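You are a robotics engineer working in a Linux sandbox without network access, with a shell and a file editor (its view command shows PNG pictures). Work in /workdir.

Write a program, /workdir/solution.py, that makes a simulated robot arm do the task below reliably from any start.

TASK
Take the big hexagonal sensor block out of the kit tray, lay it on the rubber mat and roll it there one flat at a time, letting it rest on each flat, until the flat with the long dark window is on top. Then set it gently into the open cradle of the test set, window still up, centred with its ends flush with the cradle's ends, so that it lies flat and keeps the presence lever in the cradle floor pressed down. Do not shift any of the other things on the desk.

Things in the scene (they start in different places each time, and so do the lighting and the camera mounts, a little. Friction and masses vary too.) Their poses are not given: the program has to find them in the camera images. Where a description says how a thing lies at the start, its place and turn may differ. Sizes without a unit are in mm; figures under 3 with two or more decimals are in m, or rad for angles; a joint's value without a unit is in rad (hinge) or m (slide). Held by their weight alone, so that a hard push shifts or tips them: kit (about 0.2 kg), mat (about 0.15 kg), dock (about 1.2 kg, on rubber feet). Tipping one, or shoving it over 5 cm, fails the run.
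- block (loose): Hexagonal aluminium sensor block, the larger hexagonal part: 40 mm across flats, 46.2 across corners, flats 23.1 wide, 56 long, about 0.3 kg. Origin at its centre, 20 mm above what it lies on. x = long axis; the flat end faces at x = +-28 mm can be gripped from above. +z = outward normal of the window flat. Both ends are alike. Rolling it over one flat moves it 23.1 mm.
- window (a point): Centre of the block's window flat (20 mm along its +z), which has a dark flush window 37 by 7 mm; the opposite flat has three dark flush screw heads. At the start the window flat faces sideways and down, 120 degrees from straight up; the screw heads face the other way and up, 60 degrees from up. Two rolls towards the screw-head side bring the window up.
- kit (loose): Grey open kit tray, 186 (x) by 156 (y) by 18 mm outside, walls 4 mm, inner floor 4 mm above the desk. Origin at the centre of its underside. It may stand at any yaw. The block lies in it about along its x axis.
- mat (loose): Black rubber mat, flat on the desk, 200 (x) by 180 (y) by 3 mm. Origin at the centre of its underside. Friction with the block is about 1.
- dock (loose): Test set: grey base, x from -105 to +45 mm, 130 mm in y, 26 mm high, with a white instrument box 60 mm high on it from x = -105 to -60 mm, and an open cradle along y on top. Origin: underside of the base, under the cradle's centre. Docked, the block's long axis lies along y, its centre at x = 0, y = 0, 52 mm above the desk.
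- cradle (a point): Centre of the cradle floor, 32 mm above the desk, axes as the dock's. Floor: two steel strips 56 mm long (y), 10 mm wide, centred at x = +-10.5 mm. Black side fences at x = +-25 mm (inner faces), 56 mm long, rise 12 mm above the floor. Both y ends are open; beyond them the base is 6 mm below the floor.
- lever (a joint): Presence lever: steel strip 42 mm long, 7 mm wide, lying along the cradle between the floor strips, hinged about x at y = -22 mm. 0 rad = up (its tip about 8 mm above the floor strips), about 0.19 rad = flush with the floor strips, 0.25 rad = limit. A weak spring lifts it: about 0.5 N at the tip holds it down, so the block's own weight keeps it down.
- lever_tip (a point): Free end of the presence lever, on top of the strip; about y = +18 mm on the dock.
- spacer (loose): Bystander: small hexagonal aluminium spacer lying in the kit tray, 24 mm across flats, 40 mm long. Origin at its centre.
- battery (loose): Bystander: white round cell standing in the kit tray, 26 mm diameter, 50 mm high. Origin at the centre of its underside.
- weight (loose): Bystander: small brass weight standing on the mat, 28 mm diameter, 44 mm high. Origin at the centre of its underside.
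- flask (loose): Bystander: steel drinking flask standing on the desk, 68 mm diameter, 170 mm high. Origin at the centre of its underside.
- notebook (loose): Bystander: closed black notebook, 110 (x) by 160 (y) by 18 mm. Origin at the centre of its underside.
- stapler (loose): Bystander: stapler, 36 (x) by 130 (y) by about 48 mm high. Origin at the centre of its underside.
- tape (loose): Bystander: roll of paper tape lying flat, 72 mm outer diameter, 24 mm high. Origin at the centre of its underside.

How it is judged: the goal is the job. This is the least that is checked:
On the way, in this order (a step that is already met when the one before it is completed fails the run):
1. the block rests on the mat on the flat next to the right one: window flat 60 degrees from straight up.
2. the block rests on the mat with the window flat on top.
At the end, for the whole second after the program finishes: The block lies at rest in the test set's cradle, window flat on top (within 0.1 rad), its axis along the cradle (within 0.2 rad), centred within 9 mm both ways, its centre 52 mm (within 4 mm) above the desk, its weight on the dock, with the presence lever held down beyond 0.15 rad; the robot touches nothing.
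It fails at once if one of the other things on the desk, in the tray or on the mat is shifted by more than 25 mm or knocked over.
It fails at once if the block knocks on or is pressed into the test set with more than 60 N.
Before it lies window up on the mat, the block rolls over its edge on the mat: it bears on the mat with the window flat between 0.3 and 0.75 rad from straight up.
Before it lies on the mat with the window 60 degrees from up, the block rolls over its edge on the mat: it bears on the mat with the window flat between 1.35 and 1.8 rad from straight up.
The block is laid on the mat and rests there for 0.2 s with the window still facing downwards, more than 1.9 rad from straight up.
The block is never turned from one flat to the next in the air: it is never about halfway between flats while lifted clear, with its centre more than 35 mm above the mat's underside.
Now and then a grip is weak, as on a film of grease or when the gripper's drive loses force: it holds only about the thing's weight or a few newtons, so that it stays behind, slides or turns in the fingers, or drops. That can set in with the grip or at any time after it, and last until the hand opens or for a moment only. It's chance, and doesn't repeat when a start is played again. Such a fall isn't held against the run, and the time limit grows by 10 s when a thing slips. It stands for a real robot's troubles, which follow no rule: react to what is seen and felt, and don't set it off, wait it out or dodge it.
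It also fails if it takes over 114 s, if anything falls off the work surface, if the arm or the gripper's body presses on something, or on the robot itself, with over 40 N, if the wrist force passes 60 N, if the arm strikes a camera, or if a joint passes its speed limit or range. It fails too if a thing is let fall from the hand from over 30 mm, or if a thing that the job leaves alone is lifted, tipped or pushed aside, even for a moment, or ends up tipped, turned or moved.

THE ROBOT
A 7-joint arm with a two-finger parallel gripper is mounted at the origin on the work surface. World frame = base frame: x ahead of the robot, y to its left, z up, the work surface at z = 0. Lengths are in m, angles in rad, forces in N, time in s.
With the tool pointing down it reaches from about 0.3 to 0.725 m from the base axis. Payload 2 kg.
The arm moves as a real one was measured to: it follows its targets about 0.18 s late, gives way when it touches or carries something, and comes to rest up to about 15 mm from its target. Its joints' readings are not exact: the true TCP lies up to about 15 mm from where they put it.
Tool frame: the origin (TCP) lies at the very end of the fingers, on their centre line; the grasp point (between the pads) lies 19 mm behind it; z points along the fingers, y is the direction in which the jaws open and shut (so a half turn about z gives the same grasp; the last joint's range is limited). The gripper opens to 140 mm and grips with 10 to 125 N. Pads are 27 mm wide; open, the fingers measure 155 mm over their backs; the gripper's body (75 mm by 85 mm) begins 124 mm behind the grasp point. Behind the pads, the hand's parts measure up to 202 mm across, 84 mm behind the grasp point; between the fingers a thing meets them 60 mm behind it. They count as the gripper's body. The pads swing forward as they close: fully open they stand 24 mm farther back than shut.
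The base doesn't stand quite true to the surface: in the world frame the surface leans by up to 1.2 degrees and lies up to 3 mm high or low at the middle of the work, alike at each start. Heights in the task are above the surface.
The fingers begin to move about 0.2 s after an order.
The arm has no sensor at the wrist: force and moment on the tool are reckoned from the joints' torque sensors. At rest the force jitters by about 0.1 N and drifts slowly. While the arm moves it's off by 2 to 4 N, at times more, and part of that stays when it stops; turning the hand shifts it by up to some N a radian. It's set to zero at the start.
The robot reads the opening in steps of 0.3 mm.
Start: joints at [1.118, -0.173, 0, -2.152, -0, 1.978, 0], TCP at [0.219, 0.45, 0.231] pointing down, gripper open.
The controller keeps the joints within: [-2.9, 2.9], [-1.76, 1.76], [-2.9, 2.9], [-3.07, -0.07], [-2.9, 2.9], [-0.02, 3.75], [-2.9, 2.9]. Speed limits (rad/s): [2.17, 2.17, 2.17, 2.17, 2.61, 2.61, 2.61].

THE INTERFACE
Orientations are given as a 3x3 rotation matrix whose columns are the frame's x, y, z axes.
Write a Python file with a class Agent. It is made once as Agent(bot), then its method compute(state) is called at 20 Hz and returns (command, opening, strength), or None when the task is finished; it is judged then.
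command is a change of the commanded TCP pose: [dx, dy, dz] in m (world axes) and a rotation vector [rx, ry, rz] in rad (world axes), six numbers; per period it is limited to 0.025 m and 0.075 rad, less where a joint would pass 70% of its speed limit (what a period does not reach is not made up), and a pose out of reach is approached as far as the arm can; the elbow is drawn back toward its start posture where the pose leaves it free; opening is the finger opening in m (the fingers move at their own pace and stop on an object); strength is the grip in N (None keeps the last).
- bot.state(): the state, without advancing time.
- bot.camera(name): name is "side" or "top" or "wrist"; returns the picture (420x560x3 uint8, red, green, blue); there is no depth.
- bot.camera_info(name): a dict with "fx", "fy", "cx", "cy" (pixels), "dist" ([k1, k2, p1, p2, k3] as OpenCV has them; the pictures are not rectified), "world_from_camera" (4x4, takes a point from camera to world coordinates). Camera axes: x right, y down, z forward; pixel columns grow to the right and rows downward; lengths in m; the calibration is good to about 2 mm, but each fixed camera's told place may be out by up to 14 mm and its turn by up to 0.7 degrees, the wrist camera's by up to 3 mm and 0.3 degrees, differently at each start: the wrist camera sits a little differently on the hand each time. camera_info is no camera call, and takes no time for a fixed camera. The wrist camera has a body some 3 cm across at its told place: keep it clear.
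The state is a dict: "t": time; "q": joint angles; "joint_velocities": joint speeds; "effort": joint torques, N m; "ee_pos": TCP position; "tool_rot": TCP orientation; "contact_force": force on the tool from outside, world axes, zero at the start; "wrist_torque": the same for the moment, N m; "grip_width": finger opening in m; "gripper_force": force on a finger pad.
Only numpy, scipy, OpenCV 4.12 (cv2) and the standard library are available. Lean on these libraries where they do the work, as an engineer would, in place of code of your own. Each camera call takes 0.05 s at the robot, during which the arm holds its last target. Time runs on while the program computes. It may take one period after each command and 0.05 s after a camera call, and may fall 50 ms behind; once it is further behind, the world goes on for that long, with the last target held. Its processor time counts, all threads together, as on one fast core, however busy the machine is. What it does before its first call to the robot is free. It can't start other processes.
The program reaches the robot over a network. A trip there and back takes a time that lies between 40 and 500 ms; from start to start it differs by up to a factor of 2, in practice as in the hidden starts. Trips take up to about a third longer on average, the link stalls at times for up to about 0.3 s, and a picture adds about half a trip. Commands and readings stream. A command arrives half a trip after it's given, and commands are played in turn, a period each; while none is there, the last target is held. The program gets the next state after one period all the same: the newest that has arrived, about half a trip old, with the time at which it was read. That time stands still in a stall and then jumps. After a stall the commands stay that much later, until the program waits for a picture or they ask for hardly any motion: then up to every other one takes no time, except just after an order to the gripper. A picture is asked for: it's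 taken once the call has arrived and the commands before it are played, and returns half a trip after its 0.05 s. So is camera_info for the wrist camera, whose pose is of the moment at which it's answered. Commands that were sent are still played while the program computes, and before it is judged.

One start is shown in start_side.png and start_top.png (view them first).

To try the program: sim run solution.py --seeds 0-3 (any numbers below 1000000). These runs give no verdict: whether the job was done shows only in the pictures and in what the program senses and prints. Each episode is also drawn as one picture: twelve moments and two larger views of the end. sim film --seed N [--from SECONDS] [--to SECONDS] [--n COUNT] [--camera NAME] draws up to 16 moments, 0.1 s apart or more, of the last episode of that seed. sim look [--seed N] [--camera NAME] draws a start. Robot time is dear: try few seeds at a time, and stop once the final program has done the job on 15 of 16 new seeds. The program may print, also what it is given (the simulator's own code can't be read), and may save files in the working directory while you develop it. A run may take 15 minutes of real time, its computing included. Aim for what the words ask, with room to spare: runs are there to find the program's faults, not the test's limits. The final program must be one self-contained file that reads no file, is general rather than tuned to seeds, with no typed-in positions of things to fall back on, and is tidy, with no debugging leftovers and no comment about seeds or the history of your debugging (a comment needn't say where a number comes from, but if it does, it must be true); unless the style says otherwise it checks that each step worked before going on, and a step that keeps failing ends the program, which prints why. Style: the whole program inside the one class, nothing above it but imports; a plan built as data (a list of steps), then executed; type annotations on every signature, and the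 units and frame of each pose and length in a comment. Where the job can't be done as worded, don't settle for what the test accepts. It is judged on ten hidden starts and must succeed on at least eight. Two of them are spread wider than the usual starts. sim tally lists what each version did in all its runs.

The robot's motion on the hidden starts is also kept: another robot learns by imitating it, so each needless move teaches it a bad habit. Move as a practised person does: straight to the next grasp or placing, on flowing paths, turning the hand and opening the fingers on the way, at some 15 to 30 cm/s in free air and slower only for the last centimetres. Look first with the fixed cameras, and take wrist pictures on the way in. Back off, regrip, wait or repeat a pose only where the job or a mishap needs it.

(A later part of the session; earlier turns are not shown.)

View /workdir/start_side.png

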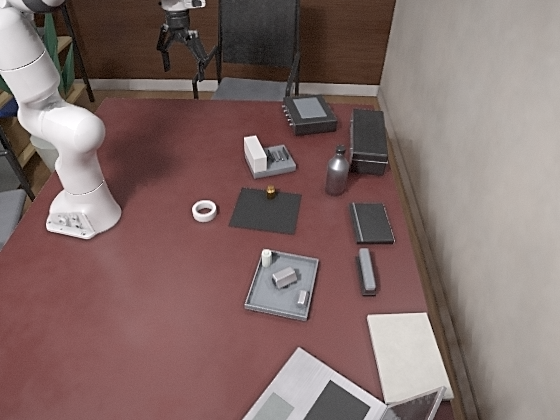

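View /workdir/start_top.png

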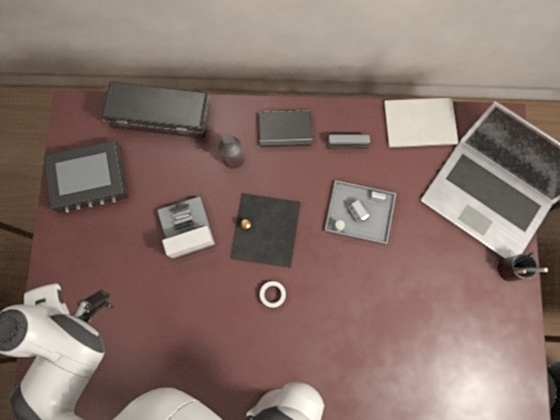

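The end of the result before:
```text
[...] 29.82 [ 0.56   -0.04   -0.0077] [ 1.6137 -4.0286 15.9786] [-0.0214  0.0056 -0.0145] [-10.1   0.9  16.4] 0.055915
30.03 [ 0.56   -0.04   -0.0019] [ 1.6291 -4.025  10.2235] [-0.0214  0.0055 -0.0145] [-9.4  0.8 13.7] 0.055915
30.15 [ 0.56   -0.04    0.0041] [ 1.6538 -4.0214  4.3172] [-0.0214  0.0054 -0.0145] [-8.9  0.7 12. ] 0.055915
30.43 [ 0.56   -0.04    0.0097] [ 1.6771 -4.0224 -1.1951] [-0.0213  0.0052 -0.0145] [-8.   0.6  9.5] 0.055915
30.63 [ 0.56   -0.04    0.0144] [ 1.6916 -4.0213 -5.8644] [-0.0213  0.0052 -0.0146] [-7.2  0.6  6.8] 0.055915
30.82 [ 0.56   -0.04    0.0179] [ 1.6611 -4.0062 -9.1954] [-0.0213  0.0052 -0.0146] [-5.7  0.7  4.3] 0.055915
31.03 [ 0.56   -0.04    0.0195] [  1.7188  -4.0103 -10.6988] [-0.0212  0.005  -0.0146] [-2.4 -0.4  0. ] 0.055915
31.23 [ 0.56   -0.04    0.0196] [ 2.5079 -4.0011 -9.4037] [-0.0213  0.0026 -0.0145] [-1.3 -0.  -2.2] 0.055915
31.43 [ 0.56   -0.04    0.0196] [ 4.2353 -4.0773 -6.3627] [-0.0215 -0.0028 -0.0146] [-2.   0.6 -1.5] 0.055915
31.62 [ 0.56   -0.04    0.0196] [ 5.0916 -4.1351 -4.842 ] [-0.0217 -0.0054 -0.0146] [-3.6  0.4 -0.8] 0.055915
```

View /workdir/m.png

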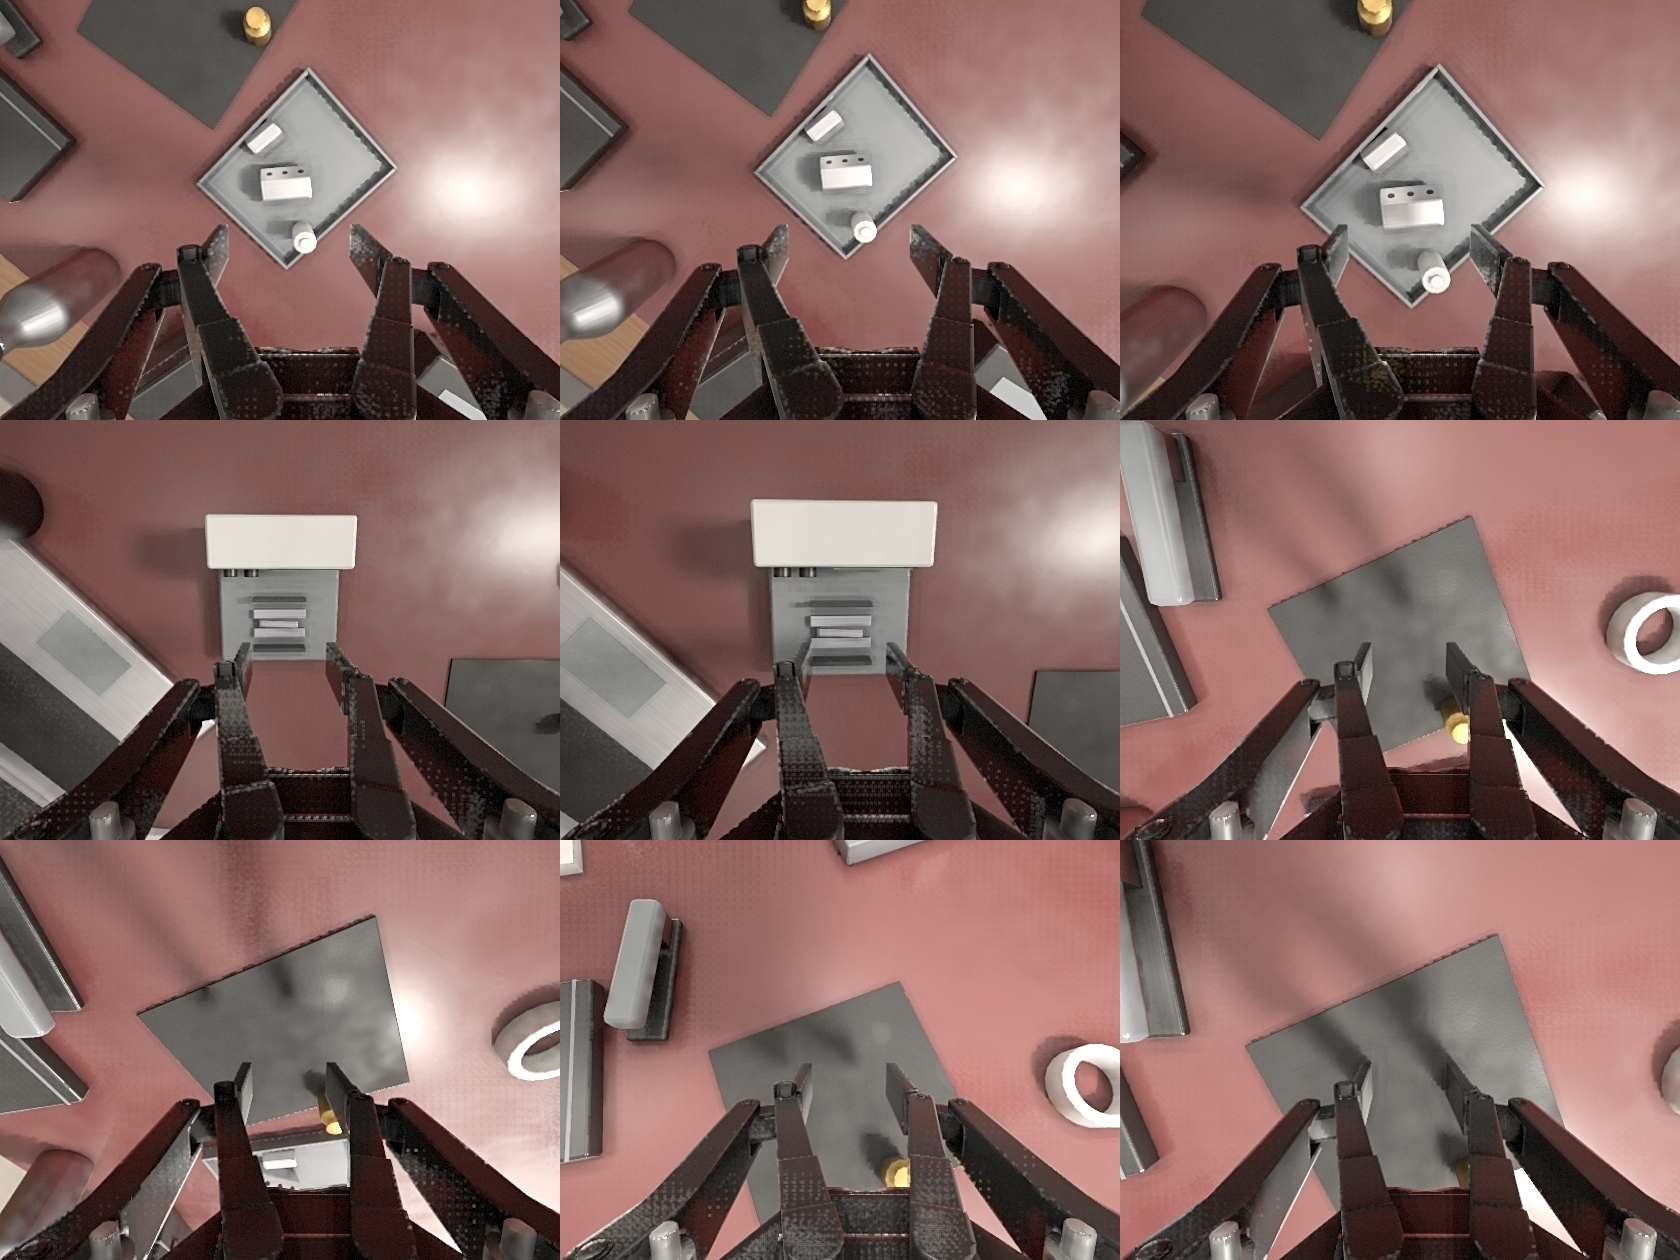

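```bash
cd /workdir; cat > dev/kin.py <<'E'
import numpy as np,cv2
from scipy.spatial.transform import Rotation as Rot
DH=[(0,.333,0),(0,0,-np.pi/2),(0,.316,np.pi/2),(.0825,0,np.pi/2),(-.0825,.384,-np.pi/2),(0,0,np.pi/2),(.088,0,np.pi/2)]
def frames(q):
    T=np.eye(4);out=[]
    for (a,d,al),t in zip(DH,q):
        c,s,ca,sa=np.cos(t),np.sin(t),np.cos(al),np.sin(al)
        T=T@np.array([[c,-s,0,a],[s*ca,c*ca,-sa,-d*sa],[s*sa,c*sa,ca,d*ca],[0,0,0,1]]);out.append(T)
    return out
def jac(q,p):
    return np.array([np.r_[np.cross(T[:3,2],p-T[:3,3]),T[:3,2]] for T in frames(q)]).T
def plot(series,fn,W=1800,H=190):
    ims=[]
    for name,t,ys in series:
        im=np.full((H,W,3),255,np.uint8); m=max(np.abs(y).max() for y in ys)+1e-9
        for k in range(int(t[0]),int(t[-1])+1):
            x=int((k-t[0])/(t[-1]-t[0])*W);cv2.line(im,(x,0),(x,H),(225,)*3);cv2.putText(im,str(k),(x,H-3),0,.35,(0,0,0))
        cv2.line(im,(0,H//2),(W,H//2),(150,)*3)
        for y,c in zip(ys,[(0,0,255),(0,150,0),(255,0,0),(0,0,0)]):
            cv2.polylines(im,[np.c_[(t-t[0])/(t[-1]-t[0])*W,H/2-y/m*H*.47].astype(np.int32)],False,c,1,cv2.LINE_AA)
        cv2.putText(im,f'{name} max {m:.4f}',(5,12),0,.45,(0,0,0));im[-1]=0;ims.append(im)
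    cv2.imwrite(fn,np.vstack(ims))
E
cat > dev/a1.py <<'E'
import pickle,sys;sys.path.insert(0,'dev')
from kin import *
np.set_printoptions(precision=4,suppress=True,linewidth=200)
log,pics=pickle.load(open('data/probe1.pkl','rb'))
for l in log[::100]:
    T=np.eye(4);T[:3,:3]=l['tool_rot'];T[:3,3]=l['ee_pos'];X=np.linalg.inv(frames(l['q'])[-1])@T;print(X[:3,3],Rot.from_matrix(X[:3,:3]).as_rotvec(),l['q'])
t=np.array([l['t'] for l in log]);E=[];V=[]
for i,l in enumerate(log):
    c=log[max(i-8,0)]
    e=np.r_[c['cp']-l['ee_pos'],Rot.from_matrix(c['cR']@l['tool_rot'].T).as_rotvec()]
    J=jac(l['q'],l['ee_pos']);E.append(np.linalg.pinv(J)@e);V.append(l['joint_velocities'])
E=np.array(E);V=np.array(V)
plot([(f'j{j+1}',t,[E[:,j],V[:,j]*.05]) for j in range(7)],'m.png')
E
python3 dev/a1.py
```

View /workdir/m.png

```text
[ 0.     -0.      0.3509] [ 0.  0. -0.] [ 1.118  -0.174  -0.0001 -2.1507 -0.      1.9782  0.    ]
[ 0.     -0.      0.3509] [0. 0. 0.] [ 0.389   0.4334 -0.1064 -1.7294  0.0608  2.1521 -0.58  ]
[ 0.     -0.      0.3509] [0. 0. 0.] [-0.4787  0.252  -0.1625 -1.9725  0.0421  2.2107 -0.8973]
[0.     0.     0.3509] [-0.  0.  0.] [-0.4448  0.2694  0.1235 -2.133   0.5729  2.2338 -2.097 ]
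[ 0.     -0.      0.3509] [0. 0. 0.] [-0.0482  0.2877 -0.0282 -2.1336 -0.0318  2.4088 -1.4275]
[ 0.     -0.      0.3509] [0. 0. 0.] [-0.0514  0.3064 -0.0176 -2.1662 -0.0264  2.4679 -1.433 ]
```

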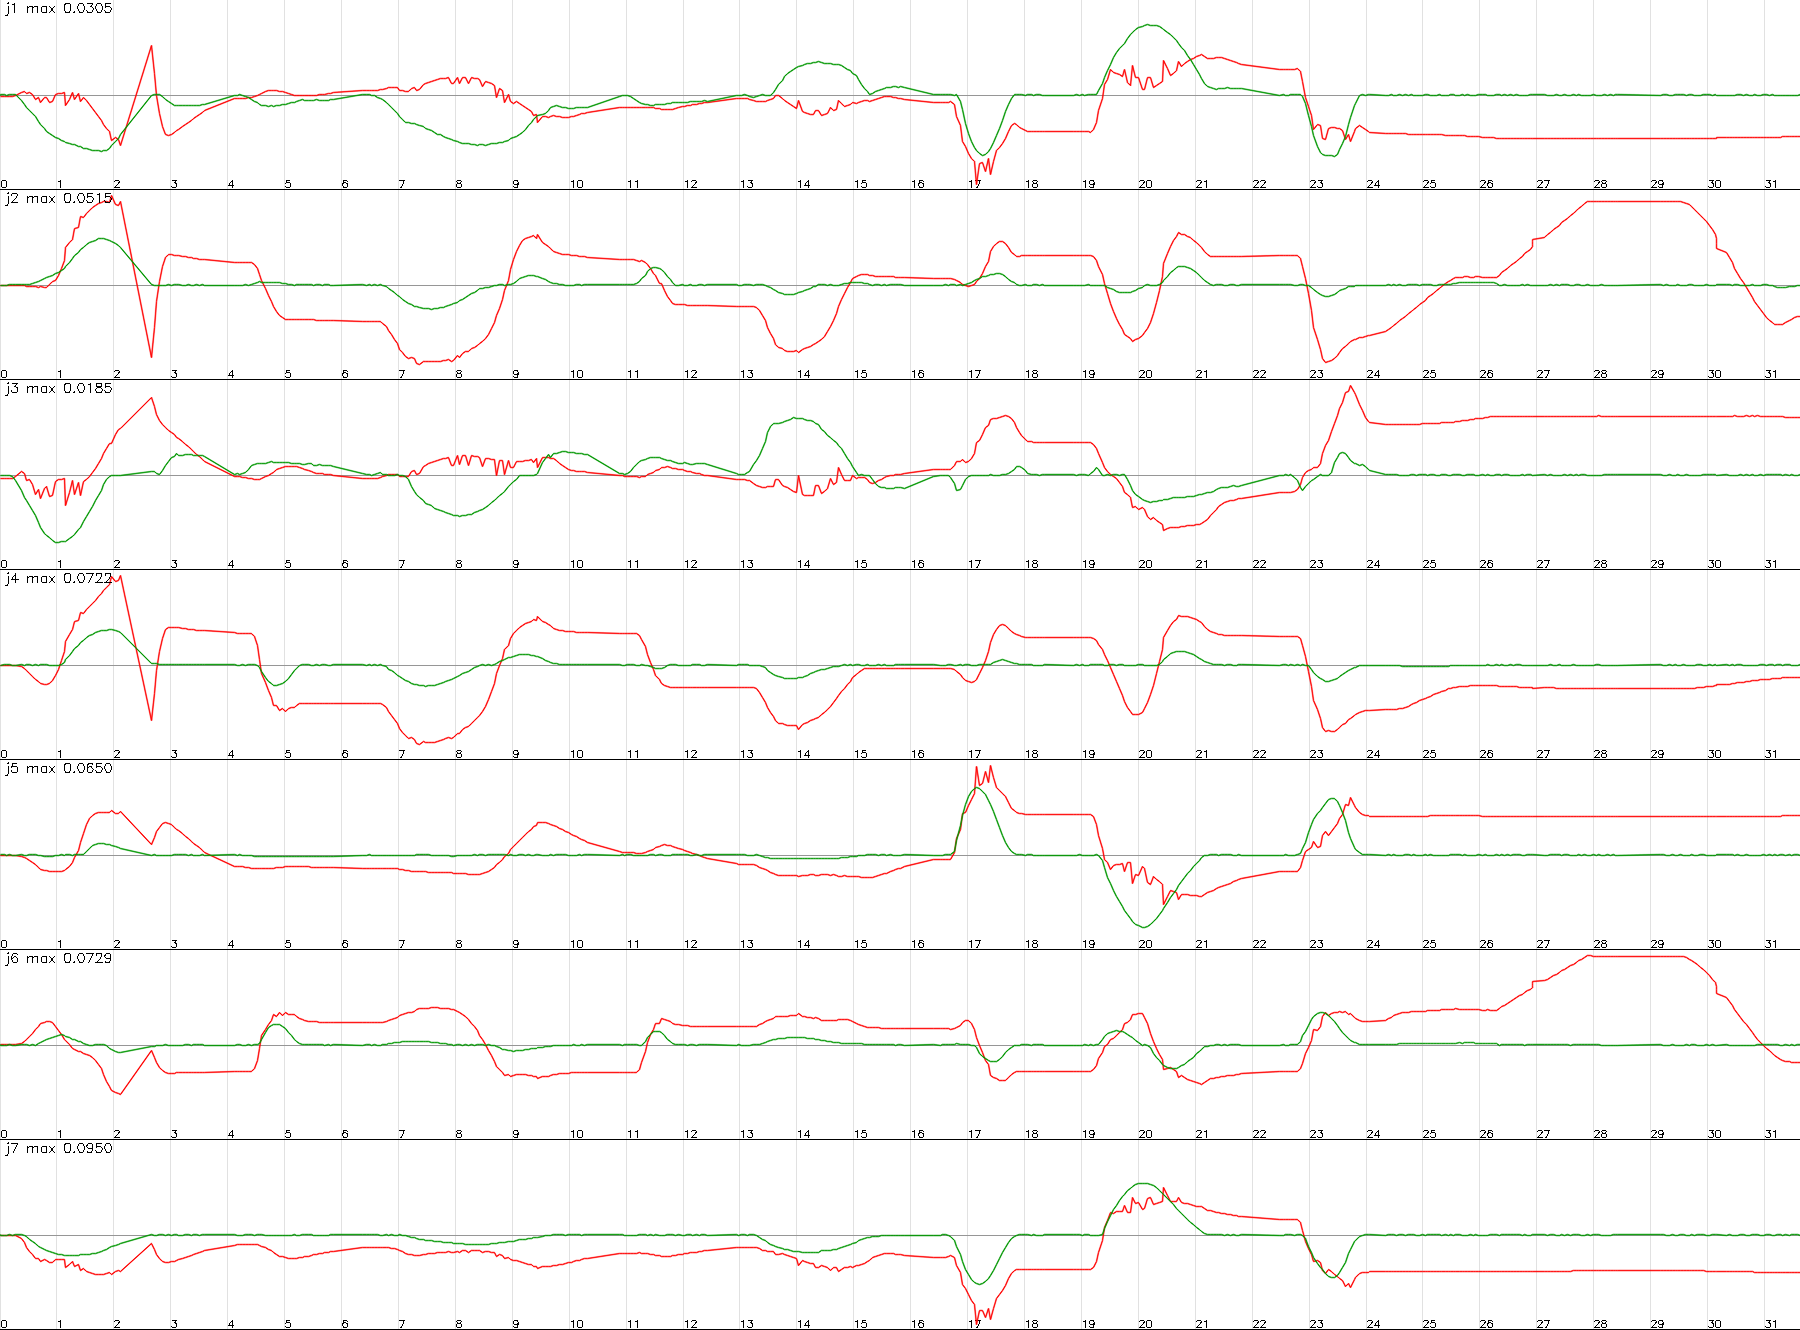

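```bash
cd /workdir; cat > dev/a2.py <<'E'
import pickle,sys;sys.path.insert(0,'dev')
from kin import *
from scipy.optimize import least_squares
np.set_printoptions(precision=4,suppress=True,linewidth=200)
log,pics=pickle.load(open('data/probe1.pkl','rb'))
t=np.array([l['t'] for l in log]);n=len(t)
keep=np.ones(n,bool)
for i in np.where(np.diff(t)>.12)[0]: keep[i:i+9]=False
keep&=(t<26)&(t>.5)
CP=np.array([l['cp'] for l in log]);CR=Rot.from_matrix([l['cR'] for l in log])
P=np.array([l['ee_pos'] for l in log]);R=Rot.from_matrix([l['tool_rot'] for l in log])
V=np.array([l['joint_velocities'] for l in log]);Q=np.array([l['q'] for l in log])
J=np.array([jac(l['q'],l['ee_pos']) for l in log]);JF=np.array([jac(l['q'],l['ee_pos']-l['tool_rot'][:,2]*(.3509-.107)) for l in log])
S=np.zeros((n,7))
for i in range(1,n): S[i]=np.clip(S[i-1]+(Q[i]-Q[i-1])/.002,-1,1)
for d in (4,5,6):
  idx=np.maximum(np.arange(n)-d,0)
  E=np.c_[CP[idx]-P,(CR[idx]*R.inv()).as_rotvec()]
  W=np.array([1,1,1,.25,.25,.25])*1000
  def model(x):
    K=np.diag([40,30,50,25,35,25,10.])+np.einsum('nij,i,nik->njk',JF,np.repeat(x[7:9],3),JF)
    D=np.diag([4,6,5,5,3,2,1.])*x[9]+np.einsum('nij,i,nik->njk',JF,np.repeat(x[10:12],3),JF)
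    tau=S*x[:7]+np.einsum('nij,nj->ni',D,V)
    return np.einsum('nij,nj->ni',J,np.linalg.solve(K,tau[...,None])[...,0]+x[12]*V)
  r=least_squares(lambda x:((model(x)-E)*W)[keep].ravel(),[.5]*7+[750,15,1,37,2,0],loss='soft_l1',x_scale='jac')
  print(d,r.x,np.sqrt((r.fun.reshape(-1,6)**2).mean(0)))
  if d==5:
    M=model(r.x);lag=np.einsum('nij,nj->ni',J,V)*.14
    plot([(f'e{j}',t[keep],[(E-lag)[keep,j],(M-lag)[keep,j]]) for j in range(6)],'m.png')
E
python3 dev/a2.py
```

View /workdir/m.png

```text
4 [  0.2947   0.4844   0.4289   1.1627   0.8672   0.1616   0.7322 684.0321  24.082    2.6355 132.2121   5.5956  -0.0272] [4.3357 4.5093 3.9862 3.6954 1.9397 1.7984]
5 [  0.4771   0.5784   0.5532   1.235    0.8643   0.1745   0.7111 677.9158  22.3065   2.5225 127.3196   5.0864  -0.0685] [3.5262 3.7724 3.3557 2.9049 1.8013 1.4074]
6 [  0.7249   0.7009   0.6847   1.3213   0.8714   0.1874   0.6964 682.6326  21.188    2.4029 123.9503   4.6583  -0.1102] [2.9095 3.3347 2.8948 2.5045 1.6936 1.3082]
```

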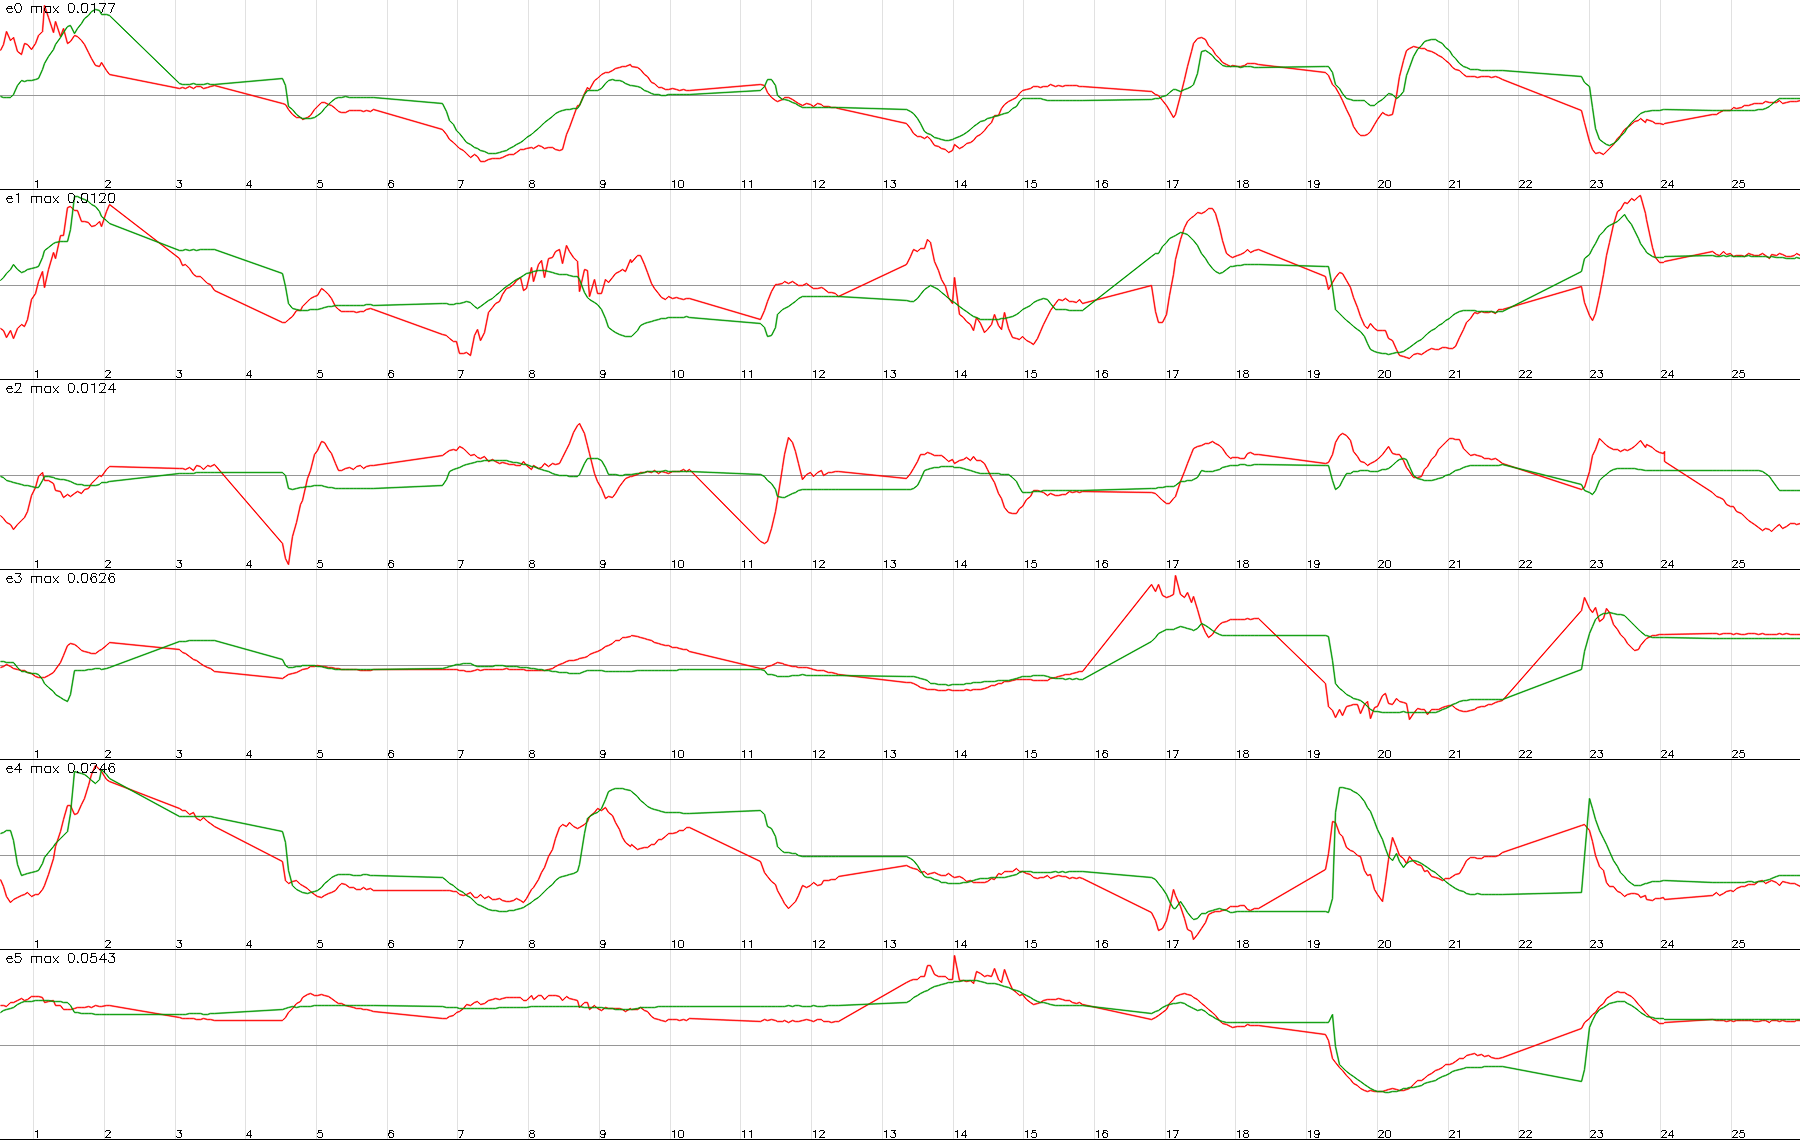

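```bash
cd /workdir; python3 -c "
import cv2,numpy as np,pickle
log,pics=pickle.load(open('data/probe1.pkl','rb'))
z=lambda im,x,y,r:cv2.resize(im[y-r:y+r,x-r:x+r,::-1],(450,450),interpolation=cv2.INTER_CUBIC)
D=lambda s:pickle.load(open(f'data/seed{s}.pkl','rb'))
a=[z(pics[1][0],290,170,60),z(pics[2][0],290,200,60),z(pics[3][0],280,170,85),z(pics[4][0],280,205,55)]
b=[z(D(1)['top'],170,168,40),z(D(1)['side'],312,145,40),z(D(2)['top'],225,160,40),z(D(2)['side'],320,168,40)]
c=[z(D(0)['top'],215,195,40),z(D(3)['top'],420,245,40),z(D(16)['top'],170,230,40),z(D(20)['top'],382,248,40)]
cv2.imwrite('m.png',np.vstack([np.hstack(a),np.hstack(b),np.hstack(c)]))
"
```

View /workdir/m.png

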